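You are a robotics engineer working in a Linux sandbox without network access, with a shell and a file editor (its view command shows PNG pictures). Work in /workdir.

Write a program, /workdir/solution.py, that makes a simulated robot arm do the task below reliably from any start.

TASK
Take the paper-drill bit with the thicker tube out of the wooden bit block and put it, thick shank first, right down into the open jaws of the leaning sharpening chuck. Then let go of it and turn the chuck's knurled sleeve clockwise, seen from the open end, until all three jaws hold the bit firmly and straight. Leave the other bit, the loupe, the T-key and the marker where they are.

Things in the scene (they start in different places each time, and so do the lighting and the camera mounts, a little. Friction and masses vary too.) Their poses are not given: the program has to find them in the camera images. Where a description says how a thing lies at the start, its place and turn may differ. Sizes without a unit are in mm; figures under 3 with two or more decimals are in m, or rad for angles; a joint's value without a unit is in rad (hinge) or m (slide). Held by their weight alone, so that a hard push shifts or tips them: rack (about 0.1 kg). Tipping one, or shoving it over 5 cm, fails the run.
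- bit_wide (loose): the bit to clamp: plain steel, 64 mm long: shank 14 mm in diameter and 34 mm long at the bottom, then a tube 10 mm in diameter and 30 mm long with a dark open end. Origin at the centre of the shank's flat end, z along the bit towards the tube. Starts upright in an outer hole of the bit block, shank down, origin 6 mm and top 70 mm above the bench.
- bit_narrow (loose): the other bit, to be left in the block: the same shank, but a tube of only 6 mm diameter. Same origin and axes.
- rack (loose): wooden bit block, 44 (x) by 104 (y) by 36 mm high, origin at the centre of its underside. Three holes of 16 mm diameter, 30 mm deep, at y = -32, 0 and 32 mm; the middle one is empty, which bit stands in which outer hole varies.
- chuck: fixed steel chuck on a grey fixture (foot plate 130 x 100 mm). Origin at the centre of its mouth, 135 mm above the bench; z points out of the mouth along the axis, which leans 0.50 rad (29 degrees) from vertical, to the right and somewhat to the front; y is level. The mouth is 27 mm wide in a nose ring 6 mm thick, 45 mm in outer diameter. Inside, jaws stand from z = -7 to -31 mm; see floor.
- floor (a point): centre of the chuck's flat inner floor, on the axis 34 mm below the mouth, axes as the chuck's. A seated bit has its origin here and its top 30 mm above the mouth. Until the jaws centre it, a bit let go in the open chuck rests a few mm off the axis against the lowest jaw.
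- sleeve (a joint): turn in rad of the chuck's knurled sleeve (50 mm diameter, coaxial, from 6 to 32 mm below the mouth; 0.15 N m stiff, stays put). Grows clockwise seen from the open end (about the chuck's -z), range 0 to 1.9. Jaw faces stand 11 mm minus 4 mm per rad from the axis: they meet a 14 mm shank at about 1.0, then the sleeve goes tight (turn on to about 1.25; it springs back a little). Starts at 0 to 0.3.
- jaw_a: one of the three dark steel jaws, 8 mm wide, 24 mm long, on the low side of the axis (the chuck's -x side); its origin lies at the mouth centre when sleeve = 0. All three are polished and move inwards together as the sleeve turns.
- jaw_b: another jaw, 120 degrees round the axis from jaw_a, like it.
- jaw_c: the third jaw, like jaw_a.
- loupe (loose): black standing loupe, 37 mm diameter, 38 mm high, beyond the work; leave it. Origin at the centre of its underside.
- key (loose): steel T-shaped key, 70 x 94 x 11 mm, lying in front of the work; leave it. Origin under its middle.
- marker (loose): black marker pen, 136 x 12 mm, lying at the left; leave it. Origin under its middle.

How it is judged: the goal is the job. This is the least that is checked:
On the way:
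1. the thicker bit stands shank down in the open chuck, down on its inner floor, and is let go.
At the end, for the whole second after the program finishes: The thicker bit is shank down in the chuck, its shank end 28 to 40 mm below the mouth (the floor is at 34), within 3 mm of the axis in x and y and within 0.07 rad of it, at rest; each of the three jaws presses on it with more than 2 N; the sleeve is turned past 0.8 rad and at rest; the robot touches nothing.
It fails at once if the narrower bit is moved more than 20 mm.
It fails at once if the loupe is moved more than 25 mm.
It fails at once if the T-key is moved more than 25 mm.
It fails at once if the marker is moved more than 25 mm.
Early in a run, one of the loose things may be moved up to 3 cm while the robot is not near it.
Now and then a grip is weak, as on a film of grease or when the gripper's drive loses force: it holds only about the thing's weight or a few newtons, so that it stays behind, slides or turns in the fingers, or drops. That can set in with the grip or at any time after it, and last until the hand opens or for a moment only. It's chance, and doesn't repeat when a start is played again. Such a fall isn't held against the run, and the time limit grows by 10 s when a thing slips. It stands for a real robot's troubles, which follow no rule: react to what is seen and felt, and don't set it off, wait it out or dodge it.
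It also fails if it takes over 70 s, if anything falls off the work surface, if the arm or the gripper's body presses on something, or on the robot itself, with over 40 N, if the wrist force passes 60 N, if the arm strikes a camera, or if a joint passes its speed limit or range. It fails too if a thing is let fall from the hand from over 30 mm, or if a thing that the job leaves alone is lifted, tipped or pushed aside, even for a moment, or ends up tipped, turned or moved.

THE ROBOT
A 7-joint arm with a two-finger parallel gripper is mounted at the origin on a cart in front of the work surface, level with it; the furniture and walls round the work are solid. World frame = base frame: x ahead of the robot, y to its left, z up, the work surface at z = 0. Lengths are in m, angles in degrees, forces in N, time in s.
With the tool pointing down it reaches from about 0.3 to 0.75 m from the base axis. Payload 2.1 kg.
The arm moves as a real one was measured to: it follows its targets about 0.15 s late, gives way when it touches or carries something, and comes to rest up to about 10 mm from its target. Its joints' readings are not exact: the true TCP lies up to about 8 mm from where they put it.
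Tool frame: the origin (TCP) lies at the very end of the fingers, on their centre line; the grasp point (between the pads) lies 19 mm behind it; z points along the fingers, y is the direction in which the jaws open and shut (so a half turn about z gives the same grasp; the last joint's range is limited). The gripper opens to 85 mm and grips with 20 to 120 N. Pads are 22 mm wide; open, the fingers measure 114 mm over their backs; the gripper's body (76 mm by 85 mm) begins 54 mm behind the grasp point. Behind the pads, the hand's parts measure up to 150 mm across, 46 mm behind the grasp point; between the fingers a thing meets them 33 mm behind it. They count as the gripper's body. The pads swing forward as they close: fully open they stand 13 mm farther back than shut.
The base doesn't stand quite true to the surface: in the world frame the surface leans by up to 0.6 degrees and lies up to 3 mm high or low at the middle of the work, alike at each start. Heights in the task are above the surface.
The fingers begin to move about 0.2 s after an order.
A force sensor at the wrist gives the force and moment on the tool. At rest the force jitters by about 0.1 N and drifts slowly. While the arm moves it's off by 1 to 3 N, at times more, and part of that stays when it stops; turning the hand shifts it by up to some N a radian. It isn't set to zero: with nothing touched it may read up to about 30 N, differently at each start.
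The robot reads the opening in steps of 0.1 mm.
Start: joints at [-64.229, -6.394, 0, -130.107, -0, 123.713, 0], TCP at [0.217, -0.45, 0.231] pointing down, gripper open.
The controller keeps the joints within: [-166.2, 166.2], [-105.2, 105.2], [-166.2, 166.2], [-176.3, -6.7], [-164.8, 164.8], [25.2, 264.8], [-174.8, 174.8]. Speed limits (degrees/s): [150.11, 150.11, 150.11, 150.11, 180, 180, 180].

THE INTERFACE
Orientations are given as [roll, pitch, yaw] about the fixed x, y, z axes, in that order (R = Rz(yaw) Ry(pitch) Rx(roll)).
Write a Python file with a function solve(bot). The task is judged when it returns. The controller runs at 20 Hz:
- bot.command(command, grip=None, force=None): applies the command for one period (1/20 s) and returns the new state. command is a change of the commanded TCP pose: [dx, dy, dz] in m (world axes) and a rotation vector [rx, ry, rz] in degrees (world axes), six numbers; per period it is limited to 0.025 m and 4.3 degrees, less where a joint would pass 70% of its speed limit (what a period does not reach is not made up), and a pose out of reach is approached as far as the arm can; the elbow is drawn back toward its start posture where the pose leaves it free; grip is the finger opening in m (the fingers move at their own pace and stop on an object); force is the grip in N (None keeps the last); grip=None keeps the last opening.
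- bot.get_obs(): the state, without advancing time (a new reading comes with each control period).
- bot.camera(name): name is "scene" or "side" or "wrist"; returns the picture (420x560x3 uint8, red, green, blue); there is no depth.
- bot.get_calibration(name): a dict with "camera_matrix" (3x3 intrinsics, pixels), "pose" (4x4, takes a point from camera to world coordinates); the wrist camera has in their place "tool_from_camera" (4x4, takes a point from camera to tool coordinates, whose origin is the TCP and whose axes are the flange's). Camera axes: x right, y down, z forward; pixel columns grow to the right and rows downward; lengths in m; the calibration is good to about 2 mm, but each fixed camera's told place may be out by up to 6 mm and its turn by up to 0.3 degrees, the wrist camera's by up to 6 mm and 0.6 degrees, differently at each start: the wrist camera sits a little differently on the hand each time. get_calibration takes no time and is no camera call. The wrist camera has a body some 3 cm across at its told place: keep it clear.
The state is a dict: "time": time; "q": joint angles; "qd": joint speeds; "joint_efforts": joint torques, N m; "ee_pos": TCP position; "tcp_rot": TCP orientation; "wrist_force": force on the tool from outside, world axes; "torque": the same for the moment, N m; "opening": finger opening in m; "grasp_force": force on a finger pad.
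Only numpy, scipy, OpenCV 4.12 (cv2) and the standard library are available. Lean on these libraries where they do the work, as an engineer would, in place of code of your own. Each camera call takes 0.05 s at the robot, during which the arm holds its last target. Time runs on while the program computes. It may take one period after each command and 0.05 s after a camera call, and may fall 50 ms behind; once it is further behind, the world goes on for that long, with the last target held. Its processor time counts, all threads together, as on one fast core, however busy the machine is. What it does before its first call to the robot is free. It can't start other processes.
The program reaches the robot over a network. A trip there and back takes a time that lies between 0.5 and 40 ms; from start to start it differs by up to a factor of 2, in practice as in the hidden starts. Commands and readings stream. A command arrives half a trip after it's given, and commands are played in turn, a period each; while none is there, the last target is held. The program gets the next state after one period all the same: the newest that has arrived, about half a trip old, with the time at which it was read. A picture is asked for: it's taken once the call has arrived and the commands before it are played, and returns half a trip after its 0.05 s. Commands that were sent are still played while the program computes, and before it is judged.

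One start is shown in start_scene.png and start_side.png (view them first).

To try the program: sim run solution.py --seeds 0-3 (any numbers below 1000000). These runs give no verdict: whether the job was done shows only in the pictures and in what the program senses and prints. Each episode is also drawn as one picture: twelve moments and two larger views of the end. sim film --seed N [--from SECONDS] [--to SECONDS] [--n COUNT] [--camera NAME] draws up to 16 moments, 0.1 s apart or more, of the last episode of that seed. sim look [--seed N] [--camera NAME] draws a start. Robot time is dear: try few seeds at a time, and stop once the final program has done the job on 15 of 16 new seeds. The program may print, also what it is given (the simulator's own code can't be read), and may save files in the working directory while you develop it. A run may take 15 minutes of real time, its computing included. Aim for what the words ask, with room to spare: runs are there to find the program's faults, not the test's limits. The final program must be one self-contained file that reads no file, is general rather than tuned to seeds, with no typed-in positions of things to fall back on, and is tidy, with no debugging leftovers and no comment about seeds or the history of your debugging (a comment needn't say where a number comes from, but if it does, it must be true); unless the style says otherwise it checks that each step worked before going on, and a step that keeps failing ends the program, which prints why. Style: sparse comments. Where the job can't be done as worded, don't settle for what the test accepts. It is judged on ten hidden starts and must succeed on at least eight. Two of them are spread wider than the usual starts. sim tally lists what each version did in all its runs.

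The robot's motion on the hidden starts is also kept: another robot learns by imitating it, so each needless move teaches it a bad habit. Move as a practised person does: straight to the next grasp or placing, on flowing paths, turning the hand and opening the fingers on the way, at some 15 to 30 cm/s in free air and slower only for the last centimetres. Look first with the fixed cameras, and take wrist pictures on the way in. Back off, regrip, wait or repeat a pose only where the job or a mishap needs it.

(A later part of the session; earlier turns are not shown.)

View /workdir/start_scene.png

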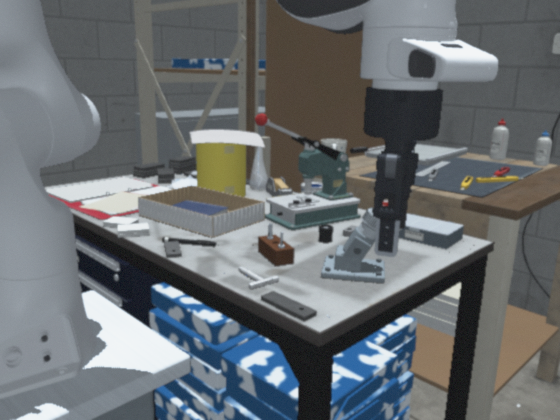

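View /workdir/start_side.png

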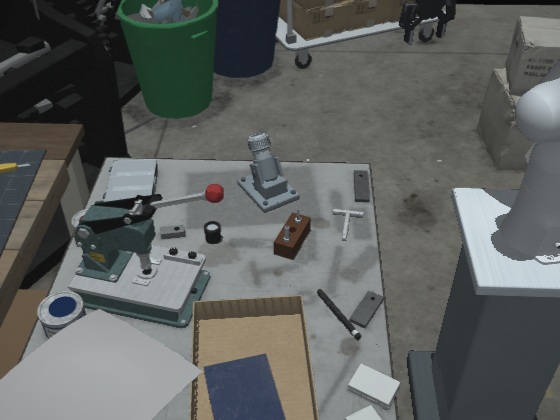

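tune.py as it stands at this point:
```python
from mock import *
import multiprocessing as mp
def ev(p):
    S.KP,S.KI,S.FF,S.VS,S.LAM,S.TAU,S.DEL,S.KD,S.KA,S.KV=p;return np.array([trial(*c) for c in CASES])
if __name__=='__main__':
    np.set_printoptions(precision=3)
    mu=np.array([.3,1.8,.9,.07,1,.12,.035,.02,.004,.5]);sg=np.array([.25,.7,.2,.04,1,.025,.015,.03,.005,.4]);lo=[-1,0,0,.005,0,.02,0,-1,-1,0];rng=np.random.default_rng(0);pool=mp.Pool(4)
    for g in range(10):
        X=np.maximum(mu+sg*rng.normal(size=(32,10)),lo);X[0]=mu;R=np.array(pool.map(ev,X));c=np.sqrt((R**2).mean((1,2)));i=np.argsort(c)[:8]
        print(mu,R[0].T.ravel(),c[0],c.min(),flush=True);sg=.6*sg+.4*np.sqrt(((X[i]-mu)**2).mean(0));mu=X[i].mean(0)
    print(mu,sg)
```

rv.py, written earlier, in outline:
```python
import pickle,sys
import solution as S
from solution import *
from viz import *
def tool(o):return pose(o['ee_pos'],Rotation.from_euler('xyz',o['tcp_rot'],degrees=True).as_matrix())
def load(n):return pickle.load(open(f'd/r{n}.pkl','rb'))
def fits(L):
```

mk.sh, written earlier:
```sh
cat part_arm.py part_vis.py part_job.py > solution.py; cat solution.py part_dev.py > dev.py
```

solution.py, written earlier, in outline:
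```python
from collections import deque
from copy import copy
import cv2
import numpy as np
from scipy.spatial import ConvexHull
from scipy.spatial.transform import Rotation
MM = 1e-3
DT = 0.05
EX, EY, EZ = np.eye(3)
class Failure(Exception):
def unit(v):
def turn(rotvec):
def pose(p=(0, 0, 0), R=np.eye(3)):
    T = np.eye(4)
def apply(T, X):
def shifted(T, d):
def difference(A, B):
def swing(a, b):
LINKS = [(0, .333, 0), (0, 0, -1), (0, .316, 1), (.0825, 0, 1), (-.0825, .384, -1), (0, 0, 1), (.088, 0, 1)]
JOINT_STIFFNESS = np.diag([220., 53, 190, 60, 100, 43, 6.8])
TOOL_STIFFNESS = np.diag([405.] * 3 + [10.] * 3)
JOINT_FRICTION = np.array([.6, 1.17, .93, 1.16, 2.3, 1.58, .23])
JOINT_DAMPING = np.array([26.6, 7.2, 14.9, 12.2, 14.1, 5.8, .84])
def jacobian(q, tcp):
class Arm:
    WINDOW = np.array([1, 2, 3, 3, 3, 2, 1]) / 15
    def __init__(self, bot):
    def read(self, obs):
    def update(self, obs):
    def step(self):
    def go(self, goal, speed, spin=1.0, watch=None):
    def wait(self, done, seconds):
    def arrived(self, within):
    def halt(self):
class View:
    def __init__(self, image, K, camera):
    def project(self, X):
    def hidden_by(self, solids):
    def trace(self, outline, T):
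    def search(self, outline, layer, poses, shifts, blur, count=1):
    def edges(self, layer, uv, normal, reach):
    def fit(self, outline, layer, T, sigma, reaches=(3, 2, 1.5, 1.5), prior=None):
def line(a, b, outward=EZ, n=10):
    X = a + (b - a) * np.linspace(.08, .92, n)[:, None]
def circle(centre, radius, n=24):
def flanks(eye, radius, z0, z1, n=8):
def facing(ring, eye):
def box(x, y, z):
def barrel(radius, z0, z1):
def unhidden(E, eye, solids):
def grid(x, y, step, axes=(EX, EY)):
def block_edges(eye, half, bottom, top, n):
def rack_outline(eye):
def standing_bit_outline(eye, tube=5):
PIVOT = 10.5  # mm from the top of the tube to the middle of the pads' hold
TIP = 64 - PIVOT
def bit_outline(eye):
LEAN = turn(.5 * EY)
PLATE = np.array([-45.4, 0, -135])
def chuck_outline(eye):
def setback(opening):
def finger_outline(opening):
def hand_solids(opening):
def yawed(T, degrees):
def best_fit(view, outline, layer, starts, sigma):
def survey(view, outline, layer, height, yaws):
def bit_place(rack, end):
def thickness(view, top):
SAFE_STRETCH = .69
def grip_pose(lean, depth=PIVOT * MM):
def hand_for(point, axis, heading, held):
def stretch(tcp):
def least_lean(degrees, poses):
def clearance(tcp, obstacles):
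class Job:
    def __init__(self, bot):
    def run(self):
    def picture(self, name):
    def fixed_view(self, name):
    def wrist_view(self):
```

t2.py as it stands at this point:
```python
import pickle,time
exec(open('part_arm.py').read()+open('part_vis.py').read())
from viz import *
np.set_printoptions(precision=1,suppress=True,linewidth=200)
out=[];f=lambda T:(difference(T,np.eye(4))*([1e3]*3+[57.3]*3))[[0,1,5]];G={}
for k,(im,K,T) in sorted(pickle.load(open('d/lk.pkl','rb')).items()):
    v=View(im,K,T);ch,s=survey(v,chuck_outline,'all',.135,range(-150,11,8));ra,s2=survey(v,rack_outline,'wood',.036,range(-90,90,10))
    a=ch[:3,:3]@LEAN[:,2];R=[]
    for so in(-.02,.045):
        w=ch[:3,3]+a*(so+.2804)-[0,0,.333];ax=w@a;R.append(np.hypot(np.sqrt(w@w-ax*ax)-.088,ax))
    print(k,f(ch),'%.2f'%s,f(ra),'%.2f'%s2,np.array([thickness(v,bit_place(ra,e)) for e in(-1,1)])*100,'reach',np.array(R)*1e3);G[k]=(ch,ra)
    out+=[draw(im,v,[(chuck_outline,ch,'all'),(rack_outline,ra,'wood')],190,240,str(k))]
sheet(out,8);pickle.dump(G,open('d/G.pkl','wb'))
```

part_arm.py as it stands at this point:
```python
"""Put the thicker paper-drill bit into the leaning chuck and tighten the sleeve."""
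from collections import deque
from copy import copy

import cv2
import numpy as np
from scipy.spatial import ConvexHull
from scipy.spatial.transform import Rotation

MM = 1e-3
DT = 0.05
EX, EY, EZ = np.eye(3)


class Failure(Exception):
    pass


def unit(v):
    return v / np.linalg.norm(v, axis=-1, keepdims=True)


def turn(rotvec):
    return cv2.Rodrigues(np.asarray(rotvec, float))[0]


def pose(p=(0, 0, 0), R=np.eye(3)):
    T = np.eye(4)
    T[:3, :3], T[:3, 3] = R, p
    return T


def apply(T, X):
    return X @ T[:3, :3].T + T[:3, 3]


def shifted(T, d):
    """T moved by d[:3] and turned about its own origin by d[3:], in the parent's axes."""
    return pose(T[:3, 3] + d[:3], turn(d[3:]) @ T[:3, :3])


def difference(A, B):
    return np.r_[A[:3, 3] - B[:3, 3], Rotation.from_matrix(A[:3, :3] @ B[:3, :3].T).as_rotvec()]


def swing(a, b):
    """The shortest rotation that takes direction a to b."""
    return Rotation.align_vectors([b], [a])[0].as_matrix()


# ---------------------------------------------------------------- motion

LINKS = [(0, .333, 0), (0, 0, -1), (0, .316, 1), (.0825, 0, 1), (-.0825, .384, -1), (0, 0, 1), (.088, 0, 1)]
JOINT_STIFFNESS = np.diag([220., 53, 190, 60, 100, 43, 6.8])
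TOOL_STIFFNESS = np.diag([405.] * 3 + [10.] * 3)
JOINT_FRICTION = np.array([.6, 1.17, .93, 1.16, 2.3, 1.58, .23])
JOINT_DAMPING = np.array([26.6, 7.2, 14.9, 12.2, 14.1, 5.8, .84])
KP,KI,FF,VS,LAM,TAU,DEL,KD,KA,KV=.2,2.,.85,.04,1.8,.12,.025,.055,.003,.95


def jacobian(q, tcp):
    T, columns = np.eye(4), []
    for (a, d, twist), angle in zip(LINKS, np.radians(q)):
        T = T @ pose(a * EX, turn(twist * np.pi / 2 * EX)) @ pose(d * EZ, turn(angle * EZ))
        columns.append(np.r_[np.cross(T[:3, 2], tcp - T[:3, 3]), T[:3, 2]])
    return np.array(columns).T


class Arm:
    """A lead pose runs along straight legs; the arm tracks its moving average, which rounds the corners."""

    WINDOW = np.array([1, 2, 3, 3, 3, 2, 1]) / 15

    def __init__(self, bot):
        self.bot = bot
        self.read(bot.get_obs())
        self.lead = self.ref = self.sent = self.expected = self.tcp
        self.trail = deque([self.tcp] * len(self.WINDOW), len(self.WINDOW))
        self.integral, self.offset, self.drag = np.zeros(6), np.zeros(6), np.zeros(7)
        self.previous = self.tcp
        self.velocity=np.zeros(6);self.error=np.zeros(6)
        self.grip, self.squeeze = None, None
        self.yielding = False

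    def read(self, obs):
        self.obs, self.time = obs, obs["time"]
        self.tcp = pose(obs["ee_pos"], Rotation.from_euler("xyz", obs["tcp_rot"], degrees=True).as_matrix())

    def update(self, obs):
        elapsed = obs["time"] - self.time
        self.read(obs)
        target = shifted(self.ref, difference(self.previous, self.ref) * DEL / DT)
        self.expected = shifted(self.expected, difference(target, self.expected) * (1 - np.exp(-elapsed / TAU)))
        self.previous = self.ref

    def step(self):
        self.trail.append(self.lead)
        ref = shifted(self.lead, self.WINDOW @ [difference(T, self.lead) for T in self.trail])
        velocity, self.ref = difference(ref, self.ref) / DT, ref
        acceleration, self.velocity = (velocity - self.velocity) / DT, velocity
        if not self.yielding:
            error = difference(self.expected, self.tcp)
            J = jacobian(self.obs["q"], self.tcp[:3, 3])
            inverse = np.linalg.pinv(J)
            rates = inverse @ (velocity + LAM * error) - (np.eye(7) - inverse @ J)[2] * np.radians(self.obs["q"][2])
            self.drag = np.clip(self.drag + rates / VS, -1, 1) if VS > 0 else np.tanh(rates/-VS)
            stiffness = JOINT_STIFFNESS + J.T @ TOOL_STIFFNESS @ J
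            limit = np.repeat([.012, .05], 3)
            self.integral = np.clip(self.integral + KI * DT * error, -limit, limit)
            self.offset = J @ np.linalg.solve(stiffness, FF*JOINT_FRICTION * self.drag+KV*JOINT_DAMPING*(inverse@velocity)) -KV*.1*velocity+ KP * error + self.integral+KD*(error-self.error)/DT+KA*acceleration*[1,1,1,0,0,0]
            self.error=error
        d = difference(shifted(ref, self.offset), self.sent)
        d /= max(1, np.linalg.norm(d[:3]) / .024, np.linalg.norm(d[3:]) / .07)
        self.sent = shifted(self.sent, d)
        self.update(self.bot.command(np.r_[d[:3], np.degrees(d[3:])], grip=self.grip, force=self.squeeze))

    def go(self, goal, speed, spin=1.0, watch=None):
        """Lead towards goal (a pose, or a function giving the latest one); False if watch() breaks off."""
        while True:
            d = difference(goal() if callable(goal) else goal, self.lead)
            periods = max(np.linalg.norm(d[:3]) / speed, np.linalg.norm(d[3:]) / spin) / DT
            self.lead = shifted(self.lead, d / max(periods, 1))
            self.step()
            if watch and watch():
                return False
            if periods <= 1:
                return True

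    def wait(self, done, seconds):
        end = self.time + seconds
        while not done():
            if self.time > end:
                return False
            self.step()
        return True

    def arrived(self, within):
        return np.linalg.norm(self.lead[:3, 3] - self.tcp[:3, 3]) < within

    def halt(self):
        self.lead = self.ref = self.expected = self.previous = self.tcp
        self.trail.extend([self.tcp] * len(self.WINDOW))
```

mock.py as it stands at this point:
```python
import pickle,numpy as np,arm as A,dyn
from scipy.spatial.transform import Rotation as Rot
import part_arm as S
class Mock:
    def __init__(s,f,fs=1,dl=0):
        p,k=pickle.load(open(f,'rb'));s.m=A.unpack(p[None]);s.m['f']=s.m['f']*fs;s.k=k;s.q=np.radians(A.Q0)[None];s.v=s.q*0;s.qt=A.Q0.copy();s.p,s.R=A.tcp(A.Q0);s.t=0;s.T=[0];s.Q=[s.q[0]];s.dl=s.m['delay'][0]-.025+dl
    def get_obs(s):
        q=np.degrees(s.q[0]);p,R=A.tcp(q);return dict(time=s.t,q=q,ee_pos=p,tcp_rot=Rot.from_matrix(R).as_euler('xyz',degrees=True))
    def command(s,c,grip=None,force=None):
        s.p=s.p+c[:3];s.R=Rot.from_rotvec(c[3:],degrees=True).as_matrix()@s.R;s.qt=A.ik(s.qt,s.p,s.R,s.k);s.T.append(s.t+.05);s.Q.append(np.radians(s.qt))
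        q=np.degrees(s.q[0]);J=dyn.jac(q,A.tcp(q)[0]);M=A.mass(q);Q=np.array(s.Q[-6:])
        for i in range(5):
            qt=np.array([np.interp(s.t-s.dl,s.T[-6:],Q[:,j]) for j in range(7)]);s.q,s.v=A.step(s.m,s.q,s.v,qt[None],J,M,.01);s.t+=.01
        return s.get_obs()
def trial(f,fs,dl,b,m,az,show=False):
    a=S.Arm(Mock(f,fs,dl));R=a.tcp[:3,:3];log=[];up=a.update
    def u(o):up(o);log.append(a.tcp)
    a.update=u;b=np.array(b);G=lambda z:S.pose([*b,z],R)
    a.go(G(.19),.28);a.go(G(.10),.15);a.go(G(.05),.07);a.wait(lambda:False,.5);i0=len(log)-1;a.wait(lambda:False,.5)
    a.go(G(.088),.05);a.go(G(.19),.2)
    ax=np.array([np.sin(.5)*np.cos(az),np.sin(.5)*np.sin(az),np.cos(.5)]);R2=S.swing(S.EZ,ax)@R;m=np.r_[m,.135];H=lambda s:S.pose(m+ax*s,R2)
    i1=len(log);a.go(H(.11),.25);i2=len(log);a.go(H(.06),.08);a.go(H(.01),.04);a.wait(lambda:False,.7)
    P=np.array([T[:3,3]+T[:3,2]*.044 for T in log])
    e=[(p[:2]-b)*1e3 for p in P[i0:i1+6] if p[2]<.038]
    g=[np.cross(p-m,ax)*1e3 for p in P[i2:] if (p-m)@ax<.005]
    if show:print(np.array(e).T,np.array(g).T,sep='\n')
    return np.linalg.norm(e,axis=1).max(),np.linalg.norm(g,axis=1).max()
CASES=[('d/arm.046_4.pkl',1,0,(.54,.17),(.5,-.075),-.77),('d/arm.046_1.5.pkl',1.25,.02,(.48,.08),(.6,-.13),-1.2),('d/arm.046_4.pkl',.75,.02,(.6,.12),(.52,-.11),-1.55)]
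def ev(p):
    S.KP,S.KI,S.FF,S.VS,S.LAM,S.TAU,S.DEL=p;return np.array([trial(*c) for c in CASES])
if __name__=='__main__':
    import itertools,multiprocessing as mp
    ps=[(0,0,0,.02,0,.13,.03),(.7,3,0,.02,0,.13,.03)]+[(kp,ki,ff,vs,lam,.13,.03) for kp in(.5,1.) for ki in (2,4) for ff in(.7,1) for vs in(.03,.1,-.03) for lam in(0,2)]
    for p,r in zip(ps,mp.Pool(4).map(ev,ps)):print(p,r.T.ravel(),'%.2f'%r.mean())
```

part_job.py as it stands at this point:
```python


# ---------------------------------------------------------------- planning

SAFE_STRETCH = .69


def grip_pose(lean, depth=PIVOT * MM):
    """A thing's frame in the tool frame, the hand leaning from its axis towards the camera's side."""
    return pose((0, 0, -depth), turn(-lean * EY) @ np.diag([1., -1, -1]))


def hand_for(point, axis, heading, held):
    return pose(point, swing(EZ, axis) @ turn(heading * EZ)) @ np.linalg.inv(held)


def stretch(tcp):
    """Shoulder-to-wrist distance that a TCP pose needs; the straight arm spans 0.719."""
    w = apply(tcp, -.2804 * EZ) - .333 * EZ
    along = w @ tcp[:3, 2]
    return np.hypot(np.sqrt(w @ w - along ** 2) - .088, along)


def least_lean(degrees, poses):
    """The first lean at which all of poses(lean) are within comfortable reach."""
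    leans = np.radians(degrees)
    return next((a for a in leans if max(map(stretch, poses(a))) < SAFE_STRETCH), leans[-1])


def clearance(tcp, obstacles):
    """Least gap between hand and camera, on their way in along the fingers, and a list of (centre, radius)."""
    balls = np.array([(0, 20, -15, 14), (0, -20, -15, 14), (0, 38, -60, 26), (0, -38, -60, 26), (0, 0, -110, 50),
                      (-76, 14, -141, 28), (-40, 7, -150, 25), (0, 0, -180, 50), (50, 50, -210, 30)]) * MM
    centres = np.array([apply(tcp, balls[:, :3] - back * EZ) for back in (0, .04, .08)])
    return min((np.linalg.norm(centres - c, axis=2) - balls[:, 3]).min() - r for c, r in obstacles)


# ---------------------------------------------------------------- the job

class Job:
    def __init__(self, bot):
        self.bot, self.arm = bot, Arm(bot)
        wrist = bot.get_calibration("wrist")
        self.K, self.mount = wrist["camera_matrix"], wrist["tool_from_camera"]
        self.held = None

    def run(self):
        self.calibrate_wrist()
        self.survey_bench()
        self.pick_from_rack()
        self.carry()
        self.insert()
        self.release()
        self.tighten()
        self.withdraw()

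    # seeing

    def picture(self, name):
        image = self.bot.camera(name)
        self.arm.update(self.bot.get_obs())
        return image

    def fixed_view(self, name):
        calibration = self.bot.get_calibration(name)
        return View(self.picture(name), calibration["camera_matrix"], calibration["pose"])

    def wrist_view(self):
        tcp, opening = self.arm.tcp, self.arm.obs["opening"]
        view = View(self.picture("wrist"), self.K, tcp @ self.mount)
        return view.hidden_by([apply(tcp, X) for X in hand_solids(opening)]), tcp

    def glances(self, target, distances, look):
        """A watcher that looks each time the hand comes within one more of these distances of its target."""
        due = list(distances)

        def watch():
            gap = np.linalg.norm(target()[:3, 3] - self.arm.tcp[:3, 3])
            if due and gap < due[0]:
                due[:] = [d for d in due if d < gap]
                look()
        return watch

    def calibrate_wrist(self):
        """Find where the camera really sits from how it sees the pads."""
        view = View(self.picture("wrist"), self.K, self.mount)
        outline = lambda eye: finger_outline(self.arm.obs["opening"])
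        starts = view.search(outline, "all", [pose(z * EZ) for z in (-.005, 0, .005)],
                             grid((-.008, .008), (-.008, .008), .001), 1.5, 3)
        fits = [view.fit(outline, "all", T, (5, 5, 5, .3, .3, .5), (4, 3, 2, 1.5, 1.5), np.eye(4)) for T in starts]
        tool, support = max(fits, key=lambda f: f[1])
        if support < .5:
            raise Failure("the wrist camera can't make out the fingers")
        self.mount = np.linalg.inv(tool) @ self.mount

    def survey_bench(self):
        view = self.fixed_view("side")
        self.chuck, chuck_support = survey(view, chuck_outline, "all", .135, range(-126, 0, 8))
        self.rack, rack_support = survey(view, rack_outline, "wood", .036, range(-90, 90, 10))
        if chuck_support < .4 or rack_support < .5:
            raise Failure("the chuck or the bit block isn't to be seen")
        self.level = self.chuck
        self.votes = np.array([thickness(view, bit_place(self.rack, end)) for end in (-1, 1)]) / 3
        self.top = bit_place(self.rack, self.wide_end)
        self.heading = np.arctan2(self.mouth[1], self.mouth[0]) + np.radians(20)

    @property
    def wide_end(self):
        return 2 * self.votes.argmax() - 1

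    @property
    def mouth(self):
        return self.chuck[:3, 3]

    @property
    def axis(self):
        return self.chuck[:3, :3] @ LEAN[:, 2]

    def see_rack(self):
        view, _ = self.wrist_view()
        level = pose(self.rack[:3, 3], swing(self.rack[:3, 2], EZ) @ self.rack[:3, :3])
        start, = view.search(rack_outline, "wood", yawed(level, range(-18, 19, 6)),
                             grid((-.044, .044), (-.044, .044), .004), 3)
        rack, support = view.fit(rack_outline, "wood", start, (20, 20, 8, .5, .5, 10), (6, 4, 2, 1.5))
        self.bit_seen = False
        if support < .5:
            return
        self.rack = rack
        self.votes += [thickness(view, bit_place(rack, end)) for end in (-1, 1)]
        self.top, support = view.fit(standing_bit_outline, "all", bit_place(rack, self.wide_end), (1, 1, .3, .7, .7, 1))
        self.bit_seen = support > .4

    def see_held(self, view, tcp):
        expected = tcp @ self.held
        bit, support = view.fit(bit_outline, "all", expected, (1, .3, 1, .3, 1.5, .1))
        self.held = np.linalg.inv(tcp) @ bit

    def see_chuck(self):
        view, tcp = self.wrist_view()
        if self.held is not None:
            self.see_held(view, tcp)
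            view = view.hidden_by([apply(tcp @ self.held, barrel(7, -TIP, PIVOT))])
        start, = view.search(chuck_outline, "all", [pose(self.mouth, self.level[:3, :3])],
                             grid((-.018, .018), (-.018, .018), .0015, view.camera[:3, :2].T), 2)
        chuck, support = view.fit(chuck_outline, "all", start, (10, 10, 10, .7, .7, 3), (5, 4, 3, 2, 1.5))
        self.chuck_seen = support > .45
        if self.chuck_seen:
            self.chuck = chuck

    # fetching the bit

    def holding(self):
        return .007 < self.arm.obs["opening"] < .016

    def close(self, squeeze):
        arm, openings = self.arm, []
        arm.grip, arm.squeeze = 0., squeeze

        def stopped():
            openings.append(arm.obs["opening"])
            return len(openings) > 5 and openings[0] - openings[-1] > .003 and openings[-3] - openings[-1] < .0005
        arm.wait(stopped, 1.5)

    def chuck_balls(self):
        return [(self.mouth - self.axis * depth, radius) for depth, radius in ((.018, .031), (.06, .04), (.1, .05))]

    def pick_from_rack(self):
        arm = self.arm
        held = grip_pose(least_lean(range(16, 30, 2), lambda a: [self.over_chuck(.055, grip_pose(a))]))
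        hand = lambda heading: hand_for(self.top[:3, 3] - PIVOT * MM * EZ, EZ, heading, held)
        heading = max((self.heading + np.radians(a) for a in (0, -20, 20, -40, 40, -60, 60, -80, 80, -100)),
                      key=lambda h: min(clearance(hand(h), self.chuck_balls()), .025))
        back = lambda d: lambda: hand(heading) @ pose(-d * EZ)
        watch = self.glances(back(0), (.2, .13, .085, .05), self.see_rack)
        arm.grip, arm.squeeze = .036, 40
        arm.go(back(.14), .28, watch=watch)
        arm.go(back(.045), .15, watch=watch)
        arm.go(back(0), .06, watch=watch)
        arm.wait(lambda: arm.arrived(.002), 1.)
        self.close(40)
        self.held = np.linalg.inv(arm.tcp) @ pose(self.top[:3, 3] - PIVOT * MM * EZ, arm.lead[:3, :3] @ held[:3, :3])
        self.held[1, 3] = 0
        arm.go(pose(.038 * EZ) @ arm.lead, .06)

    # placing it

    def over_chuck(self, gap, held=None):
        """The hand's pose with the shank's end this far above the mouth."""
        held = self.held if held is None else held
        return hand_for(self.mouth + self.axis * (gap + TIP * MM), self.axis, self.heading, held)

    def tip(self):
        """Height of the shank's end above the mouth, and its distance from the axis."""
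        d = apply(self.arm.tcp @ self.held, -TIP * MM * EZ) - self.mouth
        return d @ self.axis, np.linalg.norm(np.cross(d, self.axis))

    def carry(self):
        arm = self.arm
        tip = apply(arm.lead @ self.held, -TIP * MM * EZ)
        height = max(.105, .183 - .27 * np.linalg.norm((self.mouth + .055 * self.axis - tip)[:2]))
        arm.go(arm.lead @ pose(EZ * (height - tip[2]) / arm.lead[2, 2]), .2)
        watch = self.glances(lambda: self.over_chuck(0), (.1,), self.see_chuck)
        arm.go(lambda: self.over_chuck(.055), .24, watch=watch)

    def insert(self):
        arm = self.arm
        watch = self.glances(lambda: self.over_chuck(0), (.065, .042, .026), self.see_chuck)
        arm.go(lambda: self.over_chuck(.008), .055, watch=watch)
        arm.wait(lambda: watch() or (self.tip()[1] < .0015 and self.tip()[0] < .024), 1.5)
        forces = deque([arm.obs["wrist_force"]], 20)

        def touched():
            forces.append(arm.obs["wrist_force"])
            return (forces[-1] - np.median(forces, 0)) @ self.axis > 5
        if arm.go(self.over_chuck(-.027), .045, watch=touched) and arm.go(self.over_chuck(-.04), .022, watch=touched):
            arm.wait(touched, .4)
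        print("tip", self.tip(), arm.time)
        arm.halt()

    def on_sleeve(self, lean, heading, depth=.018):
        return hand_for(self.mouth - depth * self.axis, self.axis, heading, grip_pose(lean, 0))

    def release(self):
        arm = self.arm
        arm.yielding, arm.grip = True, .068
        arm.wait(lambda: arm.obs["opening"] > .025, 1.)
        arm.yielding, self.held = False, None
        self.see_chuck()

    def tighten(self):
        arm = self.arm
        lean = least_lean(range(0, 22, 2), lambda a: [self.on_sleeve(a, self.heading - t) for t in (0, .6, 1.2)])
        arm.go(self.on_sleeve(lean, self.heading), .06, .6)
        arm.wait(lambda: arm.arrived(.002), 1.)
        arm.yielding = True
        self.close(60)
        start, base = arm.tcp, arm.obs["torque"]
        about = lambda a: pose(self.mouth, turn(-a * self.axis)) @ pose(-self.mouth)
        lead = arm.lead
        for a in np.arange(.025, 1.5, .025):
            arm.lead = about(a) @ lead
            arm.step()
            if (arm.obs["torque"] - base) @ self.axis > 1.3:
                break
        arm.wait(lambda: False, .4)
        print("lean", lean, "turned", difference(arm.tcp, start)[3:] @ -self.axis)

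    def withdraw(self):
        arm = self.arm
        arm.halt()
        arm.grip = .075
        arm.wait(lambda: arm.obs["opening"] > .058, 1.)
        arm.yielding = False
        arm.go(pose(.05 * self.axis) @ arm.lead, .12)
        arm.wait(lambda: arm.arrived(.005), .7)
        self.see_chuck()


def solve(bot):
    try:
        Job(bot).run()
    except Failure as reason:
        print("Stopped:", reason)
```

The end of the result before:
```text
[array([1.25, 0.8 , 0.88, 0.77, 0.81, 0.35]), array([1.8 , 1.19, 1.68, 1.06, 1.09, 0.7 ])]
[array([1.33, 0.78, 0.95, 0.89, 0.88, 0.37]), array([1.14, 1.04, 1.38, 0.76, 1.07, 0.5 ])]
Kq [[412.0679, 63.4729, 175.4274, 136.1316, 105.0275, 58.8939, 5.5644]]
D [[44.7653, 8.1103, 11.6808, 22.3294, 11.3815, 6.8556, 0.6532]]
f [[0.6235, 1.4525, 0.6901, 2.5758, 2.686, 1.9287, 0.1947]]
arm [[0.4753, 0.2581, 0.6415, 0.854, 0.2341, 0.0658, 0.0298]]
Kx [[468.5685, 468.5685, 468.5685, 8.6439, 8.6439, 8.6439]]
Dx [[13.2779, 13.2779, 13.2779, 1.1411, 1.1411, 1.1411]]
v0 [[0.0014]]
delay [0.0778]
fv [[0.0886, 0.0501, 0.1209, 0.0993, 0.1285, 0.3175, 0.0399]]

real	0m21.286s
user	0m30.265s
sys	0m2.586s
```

```bash
cd /workdir; python3 - <<'E'
s=open('part_arm.py').read()
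a=s.index("JOINT_STIFFNESS =");b=s.index("def jacobian")
s=s[:a]+'''JOINT_STIFFNESS = np.diag([412., 63, 175, 136, 105, 59, 5.6])
TOOL_STIFFNESS = np.diag([468.] * 3 + [8.6] * 3)
JOINT_FRICTION = np.array([.65, 1.45, .7, 2.6, 2.7, 2., .2])
JOINT_DAMPING = np.array([44.8, 8.1, 11.7, 22.3, 11.4, 6.9, .65])
KP,KI,FF,VS,LAM,TAU,DEL,KD,KA,KV,KL=.2,2.,.85,.04,1.8,.12,.025,.055,.003,.95,.1


'''+s[b:]
a=s.index("    def step(self):");b=s.index("    def go(self")
s=s[:a]+'''    def correction(self, velocity):
        """What to add to the reference so that the soft, sticky joints stay on it."""
        error = np.zeros(6) if self.yielding else difference(self.expected, self.tcp)
        q = self.obs["q"]
        J = jacobian(q, self.tcp[:3, 3])
        inverse = J.T @ np.linalg.inv(J @ J.T + 1e-4 * np.eye(6))
        elbow = (np.eye(7) - inverse @ J)[2] * np.radians(q[2])
        self.drag = np.clip(self.drag + (inverse @ (velocity + LAM * error) - elbow) / VS, -1, 1)
        torque = FF * JOINT_FRICTION * self.drag + KV * JOINT_DAMPING * (inverse @ velocity)
        give = J @ np.linalg.solve(JOINT_STIFFNESS + J.T @ TOOL_STIFFNESS @ J, torque)
        limit = np.repeat([.012, .05], 3)
        self.integral = np.clip(self.integral + KI * DT * error, -limit, limit)
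        ahead = KA * (velocity - self.velocity) / DT * np.repeat([1, 0], 3) - KL * velocity
        feedback = KP * error + self.integral + KD * (error - self.error) / DT
        self.velocity, self.error = velocity, error
        return give + ahead + feedback

    def step(self):
        self.trail.append(self.lead)
        ref = shifted(self.lead, self.WINDOW @ [difference(T, self.lead) for T in self.trail])
        velocity, self.ref = difference(ref, self.ref) / DT, ref
        offset = self.correction(velocity)
        if self.look and self.look_now:
            look, self.look, self.look_now = self.look, None, False
            look()
            return
        if self.look:  # a picture takes the place of the next command, so go half of that step now
            offset, self.look_now = offset + velocity * DT / 2, True
        d = difference(shifted(ref, offset), self.sent)
        d /= max(1, np.linalg.norm(d[:3]) / .024, np.linalg.norm(d[3:]) / .074)
        self.sent = shifted(self.sent, d)
        self.update(self.bot.command(np.r_[d[:3], np.degrees(d[3:])], grip=self.grip, force=self.squeeze))

'''+s[b:]
s=s.replace("self.yielding = False\n","self.yielding = False\n        self.look, self.look_now = None, False\n")
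open('part_arm.py','w').write(s)
s=open('part_job.py').read()
s=s.replace("""d < gap]
                look()""","""d < gap]
                self.arm.look = look""")
open('part_job.py','w').write(s)
E
sh mk.sh; cat > tune.py <<'E'
import sys,pickle,numpy as np,multiprocessing as mp
import solution as S
from mock import Mock
G=pickle.load(open('d/G.pkl','rb'))
def trial(f,fs,dl,k,show=False):
    bot=Mock(f,fs,dl);a=S.Arm(bot);j=S.Job.__new__(S.Job);j.arm=a;j.chuck,ra=G[k];j.heading=np.arctan2(j.mouth[1],j.mouth[0])+.35;held=j.held=S.grip_pose(np.radians(20 if k==0 else 16))
    log=[];err=[];up=a.update
    def u(o):up(o);log.append(a.tcp);err.append(S.difference(a.tcp,a.expected)[:3])
    a.update=u
    def look():a.update(bot.command(np.zeros(6)))
    b=S.bit_place(ra,1)[:3,3];back=lambda d:S.hand_for(b-.0105*S.EZ,S.EZ,j.heading,held)@S.pose(-d*S.EZ)
    w=j.glances(lambda:back(0),(.2,.12,.055),look)
    a.go(back(.14),.27,watch=w);a.go(back(.04),.15,watch=w);a.go(back(0),.06,watch=w);i0=len(log);a.wait(lambda:False,.55);i1=len(log);a.wait(lambda:False,.3)
    a.go(S.pose(.038*S.EZ)@a.lead,.06);a.go(a.lead@S.pose(-.08*S.EZ),.2);i2=len(log)
    w=j.glances(lambda:j.over_chuck(0),(.09,.04),look)
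    a.go(j.over_chuck(.06),.24,watch=w);i3=len(log);a.go(j.over_chuck(.01),.07,watch=w);a.go(j.over_chuck(-.027),.045,watch=w);a.go(j.over_chuck(-.034),.025);a.wait(lambda:False,.5);a.halt();a.wait(lambda:False,.3);i4=len(log)
    a.go(j.on_sleeve(np.radians(10 if k==0 else 0),j.heading),.06,.5);a.wait(lambda:False,.8)
    P=np.array([S.apply(T@held,-.0535*S.EZ) for T in log]);n=np.linalg.norm
    e=[n(p[:2]-b[:2]) for p in P[i1:i2+8] if p[2]<.038];g=[n(np.cross(p-j.mouth,j.axis)) for p in P[i3:i4] if (p-j.mouth)@j.axis<0]
    E=n(err,axis=1)
    return np.array([max(e),max(g),E[i1-3:i1+2].max()*.7,E[i4:].max()*.35,np.sqrt((E**2).mean())*.4])*1e3
CASES=[('d/armB.pkl',1,0,1),('d/armB.pkl',1.2,.015,0),('d/arm.046_4.pkl',.85,.015,9)]
def ev(p):
    S.KP,S.KI,S.FF,S.VS,S.LAM,S.TAU,S.DEL,S.KD,S.KA,S.KV,S.KL=p;return np.array([trial(*c) for c in CASES])
if __name__=='__main__':
    np.set_printoptions(precision=3,linewidth=200,suppress=True)
    mu=np.array([.15,1.8,.85,.04,1.5,.12,.03,.04,.005,.95,.1]);sg=np.array([.15,.5,.12,.02,.7,.02,.012,.025,.003,.15,.025]);lo=[-1,0,0,.005,0,.02,0,-1,-1,0,0];rng=np.random.default_rng(0)
    for W in([1,2,3,3,3,2,1],[1,2,3,3,3,3,3,2,1],[1,2,2,2,2,2,2,2,2,2,1]):
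        S.Arm.WINDOW=np.array(W)/sum(W);print(W,ev(mu).ravel())
    W=[1,2,3,3,3,3,3,3,2,1];S.Arm.WINDOW=np.array(W)/sum(W);pool=mp.Pool(4)
    for g in range(9):
        X=np.maximum(mu+sg*rng.normal(size=(32,11)),lo);X[0]=mu;R=np.array(pool.map(ev,X));c=np.sqrt((R**2).mean((1,2)));i=np.argsort(c)[:8]
        print(mu,R[0].mean(0),c[0],c.min(),flush=True);sg=.6*sg+.4*np.sqrt(((X[i]-mu)**2).mean(0));mu=X[i].mean(0)
    print(mu,sg,ev(mu))
E
time OMP_NUM_THREADS=1 python3 tune.py
```

```text
[1, 2, 3, 3, 3, 2, 1] [1.588 0.801 2.145 2.179 2.005 3.364 1.57  2.908 2.835 2.724 2.229 0.773 2.701 2.935 2.431]
[1, 2, 3, 3, 3, 3, 3, 2, 1] [1.581 0.807 2.324 1.98  1.924 3.396 1.055 2.973 2.467 2.594 2.313 0.719 3.056 2.61  2.359]
[1, 2, 2, 2, 2, 2, 2, 2, 2, 2, 1] [1.554 0.645 2.295 1.599 1.798 3.605 0.777 2.876 1.864 2.449 2.395 0.89  3.129 2.082 2.237]
[0.15  1.8   0.85  0.04  1.5   0.12  0.03  0.04  0.005 0.95  0.1  ] [2.494 0.854 2.882 2.168 2.243] 2.2746231542537863 1.65989227836882
[0.22  2.099 0.854 0.034 1.509 0.125 0.04  0.038 0.006 0.899 0.083] [2.236 1.138 1.676 1.899 1.353] 1.753803822760987 1.4797697144107649
[0.274 2.256 0.94  0.03  1.479 0.134 0.042 0.04  0.006 0.848 0.07 ] [1.996 1.263 1.092 1.67  0.939] 1.4908635391996743 1.378551779024176
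[0.322 2.367 0.94  0.026 1.553 0.13  0.046 0.048 0.007 0.906 0.066] [1.943 1.057 1.018 1.486 0.795] 1.3736740979855868 1.3328877450995116
[0.365 2.293 0.956 0.021 1.255 0.129 0.047 0.046 0.009 0.953 0.063] [1.809 1.086 0.951 1.371 0.766] 1.3148826566294276 1.2745325961950846
[0.344 2.334 0.938 0.014 1.174 0.134 0.045 0.043 0.009 0.976 0.062] [1.827 1.025 0.871 1.385 0.799] 1.2927609024081723 1.2851244492710048
[0.388 2.332 0.941 0.012 1.261 0.127 0.043 0.051 0.01  0.937 0.06 ] [1.811 1.04  0.915 1.32  0.756] 1.2773426192535737 1.2773426192535737
[0.41  2.252 0.969 0.015 1.423 0.122 0.045 0.05  0.01  0.908 0.058] [1.771 0.926 0.921 1.272 0.764] 1.2382244472253572 1.2382244472253572
[0.405 2.422 0.963 0.013 1.398 0.122 0.05  0.052 0.01  0.868 0.056] [1.731 1.007 0.913 1.236 0.76 ] 1.2287692060759403 1.2287692060759403
[0.439 2.389 0.974 0.012 1.352 0.118 0.052 0.055 0.011 0.843 0.054] [0.071 0.285 0.037 0.007 0.356 0.013 0.01  0.008 0.001 0.067 0.009] [[0.965 1.179 0.551 0.88  0.691]
 [1.932 1.037 1.32  1.189 0.832]
 [2.519 0.545 1.143 1.466 0.813]]

real	12m13.650s
user	44m45.447s
sys	0m1.114s
```

```bash
cd /workdir; python3 - <<'E'
from rv import *
np.set_printoptions(precision=3)
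L=load('122111');O=[o[0] for o in L['obs']]
for t0,t1 in((10.7,11.9),(13.3,14.1),(1,10)):
    S_=[o for o in O if t0<o['time']<t1];R=[tool(o)[:3,:3] for o in S_]
    A=np.vstack([np.c_[np.cross(r[:,2],o['wrist_force']-O[0]['wrist_force']),np.cross(r[:,2],-EZ)*(t0<2),np.cross(r[:,0],-EZ)*(t0<2),np.cross(r[:,1],-EZ)*(t0<2),np.eye(3)] for o,r in zip(S_,R)]);b=np.concatenate([o['torque'] for o in S_])
    x=np.linalg.lstsq(A,b,rcond=None)[0];print(x,(A@x-b).std())
E
```

```text
[ 0.256  0.000 -0.000 -0.000 -0.852  0.110 -0.021] 0.035372891514532635
[ 0.266  0.000 -0.000  0.000 -0.662 -0.102  0.151] 0.11763796712815631
[ 0.059  1.509  0.089  0.047 -0.115 -0.007 -0.088] 0.041358709324539035
```

```bash
cd /workdir; python3 - <<'E'
s=open('part_arm.py').read()
s=s.replace("KP,KI,FF,VS,LAM,TAU,DEL,KD,KA,KV,KL=.2,2.,.85,.04,1.8,.12,.025,.055,.003,.95,.1","KP,KI,FF,VS,LAM,TAU,DEL,KD,KA,KV,KL=.33,2.2,.94,.015,1.3,.125,.047,.048,.009,.9,.06")
s=s.replace("np.array([1, 2, 3, 3, 3, 2, 1]) / 15","np.array([1, 2, 3, 3, 3, 3, 3, 3, 2, 1]) / 24")
s=s.replace("def unit(v):",'class Slip(Exception):\n    pass\n\n\ndef unit(v):')
s=s.replace("self.yielding = False\n","self.yielding = self.carrying = False\n")
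s=s.replace("force=self.squeeze))\n","force=self.squeeze))\n        if self.carrying and self.obs[\"opening\"] < .005:\n            raise Slip(\"the bit slipped out of the fingers\")\n")
s=s.replace('''    def arrived(self, within):
        return np.linalg.norm(self.lead[:3, 3] - self.tcp[:3, 3]) < within
''','''    def settle(self, goal, within, watch=None):
        def arrived():
            self.lead = goal()
            if watch:
                watch()
            return not self.look and np.linalg.norm(self.lead[:3, 3] - self.tcp[:3, 3]) < within
        return self.wait(arrived, 2.)
''')
s=s.replace("        self.trail.extend([self.tcp] * len(self.WINDOW))\n","        self.trail.extend([self.tcp] * len(self.WINDOW))\n        self.velocity, self.error = np.zeros(6), np.zeros(6)\n        self.look, self.look_now = None, False\n")
open('part_arm.py','w').write(s)
s=open('part_job.py').read()
s=s[:s.index("class Job:")]+'''class Job:
    def __init__(self, bot):
        self.bot, self.arm = bot, Arm(bot)
        wrist = bot.get_calibration("wrist")
        self.K, self.mount = wrist["camera_matrix"], wrist["tool_from_camera"]
        self.held = self.gripped = None
        self.bit_seen = self.chuck_seen = False

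    def run(self):
        self.calibrate_wrist()
        self.survey_bench()
        fetch = self.pick_from_rack
        for _ in range(5):
            try:
                if fetch:
                    fetch()
                    self.carry()
                    self.insert()
                self.release()
                break
            except Slip as mishap:
                print("Recovering:", mishap)
                fetch = self.recover()
        else:
            raise Failure("the bit keeps getting away")
        self.tighten()
        self.withdraw()

    @property
    def wide_end(self):
        return 2 * self.votes.argmax() - 1

    @property
    def mouth(self):
        return self.chuck[:3, 3]

    @property
    def axis(self):
        return self.chuck[:3, :3] @ LEAN[:, 2]

    @property
    def outward(self):
        """The hand's heading at the chuck: the sleeve's turn then swings it past the line from the base."""
        return np.arctan2(self.mouth[1], self.mouth[0]) + np.radians(20)

    # seeing

    def picture(self, name):
        image = self.bot.camera(name)
        self.arm.update(self.bot.get_obs())
        return image

    def wrist_view(self):
        tcp, opening = self.arm.tcp, self.arm.obs["opening"]
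        view = View(self.picture("wrist"), self.K, tcp @ self.mount)
        return view.hidden_by([apply(tcp, X) for X in hand_solids(opening)]), tcp

    def glances(self, target, distances, look):
        """A watcher that looks each time the hand comes within one more of these distances of its target."""
        due = list(distances)

        def watch():
            gap = np.linalg.norm(target()[:3, 3] - self.arm.tcp[:3, 3])
            if due and gap < due[0] and not self.arm.look:
                due[:] = [d for d in due if d < gap]
                self.arm.look = look
        return watch

    def calibrate_wrist(self):
        """Find where the camera really sits from how it sees the pads."""
        view = View(self.picture("wrist"), self.K, self.mount)
        outline = lambda eye: finger_outline(self.arm.obs["opening"])
        starts = view.search(outline, "all", [pose(z * EZ) for z in (-.005, 0, .005)],
                             grid((-.008, .008), (-.008, .008), .001), 1.5, 3)
        fits = [view.fit(outline, "all", T, (5, 5, 5, .3, .3, .5), (4, 3, 2, 1.5, 1.5), np.eye(4)) for T in starts]
        tool, support = max(fits, key=lambda f: f[1])
        if support < .5:
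            raise Failure("the wrist camera can't make out the fingers")
        self.mount = np.linalg.inv(tool) @ self.mount

    def survey_bench(self):
        side = self.bot.get_calibration("side")
        view = View(self.picture("side"), side["camera_matrix"], side["pose"])
        self.chuck, chuck_support = survey(view, chuck_outline, "all", .135, range(-126, 0, 8))
        self.rack, rack_support = survey(view, rack_outline, "wood", .036, range(-90, 90, 10))
        if chuck_support < .4 or rack_support < .5:
            raise Failure("the chuck or the bit block isn't to be seen")
        self.upright = self.chuck[:3, :3]
        self.votes = np.array([thickness(view, bit_place(self.rack, end)) for end in (-1, 1)]) / 3
        self.top = bit_place(self.rack, self.wide_end)

    def see_rack(self):
        view, _ = self.wrist_view()
        level = pose(self.rack[:3, 3], swing(self.rack[:3, 2], EZ) @ self.rack[:3, :3])
        start, = view.search(rack_outline, "wood", yawed(level, range(-18, 19, 6)),
                             grid((-.044, .044), (-.044, .044), .004), 3)
        rack, support = view.fit(rack_outline, "wood", start, (20, 20, 8, .5, .5, 10), (6, 4, 2, 1.5))
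        if support > .5:
            self.rack = rack
            self.votes += [thickness(view, bit_place(rack, end)) for end in (-1, 1)]
            self.top, support = view.fit(standing_bit_outline, "all", bit_place(rack, self.wide_end),
                                         (1, 1, .3, .7, .7, 1))
            self.bit_seen = support > .45

    def see_held(self, view, tcp):
        """Measure the bit in the fingers; if it has slid or turned, search for it."""
        sigma = (1, .3, 1, .3, 1.5, .1)
        bit, support = view.fit(bit_outline, "all", tcp @ self.held, sigma, prior=tcp @ self.gripped)
        if support < .7:
            starts = [tcp @ self.gripped @ pose(R=turn(a * EY)) for a in np.radians(range(-48, 49, 4))]
            start, = view.search(bit_outline, "all", starts,
                                 grid((-.006, .006), (-.022, .012), .001, starts[12][:3, [0, 2]].T), 1)
            moved, better = view.fit(bit_outline, "all", start, (2, .3, 2, .3, 3, .1))
            if better < max(.6, support + .15):
                return
            bit, self.gripped = moved, np.linalg.inv(tcp) @ moved
        self.held = np.linalg.inv(tcp) @ bit

    def see_chuck(self):
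        view, tcp = self.wrist_view()
        clear = view
        if self.held is not None:
            self.see_held(view, tcp)
            clear = view.hidden_by([apply(tcp @ self.held, barrel(7, -TIP, PIVOT))])
        start = pose(self.mouth, self.upright)
        if not self.chuck_seen:
            start, = clear.search(chuck_outline, "all", [start],
                                  grid((-.018, .018), (-.018, .018), .0015, view.camera[:3, :2].T), 2)
        chuck, support = clear.fit(chuck_outline, "all", start, (10, 10, 10, .7, .7, 3), (5, 4, 3, 2, 1.5))
        if support > .5:
            self.chuck, self.chuck_seen = chuck, True
        return view

    def see_seated(self):
        """Whether the bit stands down in the chuck, and its pose in the chuck's frame."""
        view = self.see_chuck()
        frame = self.chuck @ pose(R=LEAN)
        starts = [frame @ pose(z * EZ) for z in (.03, .036, .052)]
        starts = view.search(standing_bit_outline, "all", starts,
                             grid((-.006, .006), (-.006, .006), .0007, frame[:3, :2].T), .8, 3)
        top, support = best_fit(view, standing_bit_outline, "all", starts, (1.5, 1.5, 1.5, 2, 2, .1))
        top = np.linalg.inv(frame) @ top
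        return support > .45 and top[2, 3] < .042, top

    # fetching the bit

    def open(self, width, enough):
        self.arm.grip = width
        if not self.arm.wait(lambda: self.arm.obs["opening"] > enough, 1.5):
            raise Failure("the fingers won't open")

    def close(self, squeeze):
        """Shut the fingers, once more if the grip comes out weak; gives the opening."""
        arm = self.arm

        def stopped():
            openings.append(arm.obs["opening"])
            return len(openings) > 2 and openings[0] - openings[-1] > .003 and openings[-2] - openings[-1] < .0005
        for again in (False, True):
            if again:
                print("Recovering: weak grip")
                self.open(arm.obs["opening"] + .014, arm.obs["opening"] + .01)
                arm.wait(lambda: False, .1)
            arm.grip, arm.squeeze, openings = 0., squeeze, []
            arm.wait(stopped, 1.5)
            if arm.obs["opening"] < .002 or arm.wait(lambda: arm.obs["grasp_force"] > squeeze / 3, .2):
                break
        return arm.obs["opening"]

    def take(self, bit):
        opening = self.close(40)
        if not .0065 < opening < .0155:
            raise Slip(f"the fingers shut to {opening / MM:.1f} mm, which is not the thick tube")
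        self.held = np.linalg.inv(self.arm.tcp) @ bit
        self.held[1, 3] = 0
        self.gripped, self.arm.carrying = self.held, True

    def pick_from_rack(self):
        arm = self.arm
        self.heading, self.bit_seen = self.outward, False
        held = grip_pose(least_lean(range(16, 30, 2), lambda a: [self.over_chuck(.06, grip_pose(a))]))
        hand = lambda heading: hand_for(self.top[:3, 3] - PIVOT * MM * EZ, EZ, heading, held)
        chuck = [(self.mouth - self.axis * depth, radius) for depth, radius in ((.018, .031), (.06, .04), (.1, .05))]
        heading = max((self.heading + np.radians(a) for a in (0, -20, 20, -40, 40, -60, 60, -80, 80, -100)),
                      key=lambda h: min(clearance(hand(h), chuck), .025))
        back = lambda d: lambda: hand(heading) @ pose(-d * EZ)
        watch = self.glances(back(0), (.2, .125, .075, .042), self.see_rack)
        arm.grip = .036
        if np.linalg.norm(difference(back(0)(), arm.tcp)[:3]) > .14:
            arm.go(back(.145), .27, watch=watch)
        arm.go(back(.035), .14, watch=watch)
        if not arm.wait(lambda: watch() or self.bit_seen, .8):
            raise Slip("the thick bit isn't in the block")
        arm.go(back(0), .06, watch=watch)
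        arm.settle(back(0), .003, watch)
        self.take(arm.lead @ held)
        arm.go(pose(.04 * EZ) @ arm.lead, .06)

    def recover(self):
        """Find where the bit has got to; gives the way to fetch it, or None if it is in the chuck."""
        arm = self.arm
        height, off_axis = self.tip() if self.held is not None else (0, np.linalg.norm(arm.tcp[:3, 3] - self.mouth) - .03)
        self.held, arm.carrying, arm.yielding = None, False, False
        arm.halt()
        self.open(.04, .025)
        if off_axis < .02:
            if height < .04 and self.see_seated()[0]:
                return None
        elif np.linalg.norm((arm.tcp[:3, 3] - self.top[:3, 3])[:2]) < .03:
            clear = max(0, self.top[2, 3] + .025 - arm.tcp[2, 3])
            above = arm.lead @ pose(-clear * EZ)
            arm.go(above, .1)
            arm.settle(lambda: above, .005)
            self.see_rack()
            if self.bit_seen:
                return self.pick_from_rack
        return self.pick_from_bench

    def pick_from_bench(self):
        raise Failure("the bit has fallen")

    # placing it

    def over_chuck(self, gap, held=None):
        """The hand's pose with the shank's end this far above the mouth."""
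        held = self.held if held is None else held
        return hand_for(self.mouth + self.axis * (gap + TIP * MM), self.axis, self.heading, held)

    def tip(self):
        """Height of the shank's end above the mouth, and its distance from the axis."""
        d = apply(self.arm.tcp @ self.held, -TIP * MM * EZ) - self.mouth
        return d @ self.axis, np.linalg.norm(np.cross(d, self.axis))

    def carry(self):
        arm = self.arm
        tip = apply(arm.lead @ self.held, -TIP * MM * EZ)
        height = max(.115, .19 - .27 * np.linalg.norm((self.mouth + .06 * self.axis - tip)[:2]))
        arm.go(arm.lead @ pose(EZ * (height - tip[2]) / arm.lead[2, 2]), .2)
        self.chuck_seen = False
        watch = self.glances(lambda: self.over_chuck(0), (.11,), self.see_chuck)
        arm.go(lambda: self.over_chuck(.06), .24, watch=watch)

    def insert(self):
        arm = self.arm
        at = lambda gap: lambda: self.over_chuck(gap)

        def touched():
            watch()
            forces.append(arm.obs["wrist_force"] @ self.axis)
            return self.tip()[0] < .012 and len(forces) > 2 and min(forces[-2:]) - np.median(forces[-24:]) > 3

        def lined_up():
            watch()
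            arm.lead = self.over_chuck(.008)
            height, off_axis = self.tip()
            return self.chuck_seen and height < .04 and off_axis < .001 + .06 * height

        for _ in range(3):
            forces, watch = [], self.glances(at(0), (.06, .04, .02), self.see_chuck)
            arm.go(at(.008), .07, watch=watch)
            if not arm.wait(lined_up, 2.) and not self.chuck_seen:
                raise Failure("the wrist camera can't find the chuck")
            if arm.go(at(-.026), .05, watch=touched) and arm.go(at(-.039), .025, watch=touched):
                arm.wait(touched, .8)
            arm.halt()
            self.see_held(*self.wrist_view())
            print("tip", self.tip(), arm.time)
            if self.tip()[0] < -.028:
                return
            print("Recovering: the bit stopped short of the chuck's floor")
            arm.go(pose((.035 - self.tip()[0]) * self.axis) @ arm.lead, .06)
            arm.wait(lambda: self.tip()[0] > .025, 1.)
            self.chuck_seen = False
        raise Failure("the bit won't go down into the chuck")

    def release(self):
        arm = self.arm
        self.held, arm.carrying, arm.yielding = None, False, True
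        self.open(.068, .025)
        arm.yielding = False
        seated, top = self.see_seated()
        print("seated", seated, top[:3, 3])
        if not seated:
            raise Slip("the bit isn't standing in the chuck")

    # clamping it

    def on_sleeve(self, lean, heading):
        return hand_for(self.mouth - .018 * self.axis, self.axis, heading, grip_pose(lean, 0))

    def tighten(self):
        arm = self.arm
        lean = least_lean(range(0, 22, 2), lambda a: [self.on_sleeve(a, self.outward - t) for t in (0, .6, 1.2)])
        grasp = self.on_sleeve(lean, self.outward)
        if np.linalg.norm(difference(grasp, arm.tcp)[3:]) > 1.5:
            pass
        for _ in range(4):
            arm.go(grasp, .06, .7)
            arm.settle(lambda: grasp, .0025)
            arm.yielding = True
            tight = .044 < self.close(60) < .054 and self.turn_sleeve()
            arm.halt()
            self.open(.068, .055)
            arm.yielding = False
            if tight:
                return
            print("Recovering: the sleeve isn't tight yet")
        raise Failure("the sleeve won't go tight")

    def turn_sleeve(self):
        """Turn clockwise until the moment climbs as it does a quarter radian after the jaws meet the shank."""
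        arm = self.arm
        start, grasp, rest, history = arm.tcp, arm.lead, arm.obs["wrist_force"], []
        angle = turned = 0
        while turned < 1.45 and len(history) < 100:
            angle = min(angle + (.9 if angle < .8 else .5) * DT, 1.65)
            arm.lead = pose(self.mouth, turn(-angle * self.axis)) @ pose(-self.mouth) @ grasp
            arm.step()
            turned = difference(start, arm.tcp)[3:] @ self.axis
            lever = apply(arm.tcp, -SENSOR * EZ) - self.mouth
            moment = (arm.obs["torque"] + np.cross(lever, arm.obs["wrist_force"] - rest)) @ self.axis
            history.append((turned, moment))
            slack = min(m for t, m in history if t > turned - .5)
            if len(history) > 2 and min(m for _, m in history[-2:]) - slack > .6:
                print("turned", turned, moment - slack)
                return True
        return False

    def withdraw(self):
        arm = self.arm
        away = pose(.055 * self.axis) @ arm.lead
        if stretch(away) > SAFE_STRETCH:
            away = pose(-.025 * unit(self.mouth * [1, 1, 0])) @ away
        arm.go(away, .13)
        arm.settle(lambda: away, .006)
        seated, top = self.see_seated()
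        print("final", seated, difference(top, np.eye(4)) * ([1e3] * 3 + [57] * 3))
        if not seated or np.hypot(*top[:2, 3]) > .003:
            raise Failure("the sleeve is tight, but the bit doesn't look centred in the jaws")
        print("Done: the bit is clamped.")


def solve(bot):
    try:
        Job(bot).run()
    except Failure as reason:
        print("Stopped:", reason)
'''
s=s.replace("SAFE_STRETCH = .69\n","SAFE_STRETCH = .69\nSENSOR = .18  # from the TCP back to the force sensor\n")
open('part_job.py','w').write(s)
E
sh mk.sh; sim run dev.py --seeds 0,2,3 || sim run dev.py --seeds 0
```

```text
seed 0: ran (16.97 s, 0.99 s of it while the program computed)
  peaks (forces smoothed over 0.04 s; joint_speed as a share of its limit): {'wrist_N': 9.4, 'joint_speed': 0.59}
  printed:
    tip (np.float64(-0.03784165889881232), np.float64(0.0017323843088156818)) 10.85
    seated True [0.00341411 0.00073105 0.02884595]
    turned 1.0323033261856622 0.670193154766058
    final True [ 5.53026693e-01  5.01042880e-01  2.95373901e+01 -3.57424941e-01
      4.52103202e-01 -9.37600316e-04]
    Done: the bit is clamped.
    log 229248 pick_from_rack@0.2 close@4.7 carry@5.9 insert@7.6 release@10.8 tighten@11.3 close@12.2 turn_sleeve@12.6 withdraw@14.7
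seed 2: ran (17.62 s, 1.09 s of it while the program computed)
  peaks (forces smoothed over 0.04 s; joint_speed as a share of its limit): {'wrist_N': 12.15, 'joint_speed': 0.4}
  printed:
    tip (np.float64(-0.03612699089069865), np.float64(0.000903916915756778)) 10.775
    seated True [ 0.00323422 -0.00070243  0.02940411]
    turned 1.2449570380770438 0.71375978844855
    final True [ 5.04635631e-01  3.02705169e-01  3.03665806e+01 -7.78428538e-01
     -1.49653306e-01 -2.60669161e-04]
    Done: the bit is clamped.
    log 385752 pick_from_rack@0.2 close@5.3 carry@6.4 insert@8.2 release@10.8 tighten@11.2 close@12.3 turn_sleeve@12.8 withdraw@15.3
seed 3: ran (17.48 s, 0.99 s of it while the program computed)
  peaks (forces smoothed over 0.04 s; joint_speed as a share of its limit): {'wrist_N': 8.21, 'joint_speed': 0.37}
  printed:
    tip (np.float64(-0.03614901895957725), np.float64(0.0012760085431579834)) 11.1667
    seated True [ 0.00262536 -0.00302081  0.02992585]
    turned 1.042926939537249 0.6843687912728035
    final True [-5.54078094e-03  3.96933058e-01  3.00089701e+01 -1.79272618e-01
     -5.38375075e-01  4.58348464e-04]
    Done: the bit is clamped.
    log 635072 pick_from_rack@0.1 close@5.2 carry@6.3 insert@8.4 release@11.2 tighten@11.7 close@12.6 turn_sleeve@13.0 withdraw@15.2
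seed 0 drawn, picture: /workdir/pics/film_7_0.png
seed 2 drawn, picture: /workdir/pics/film_7_2.png
seed 3 drawn, picture: /workdir/pics/film_7_3.png
3 run
```

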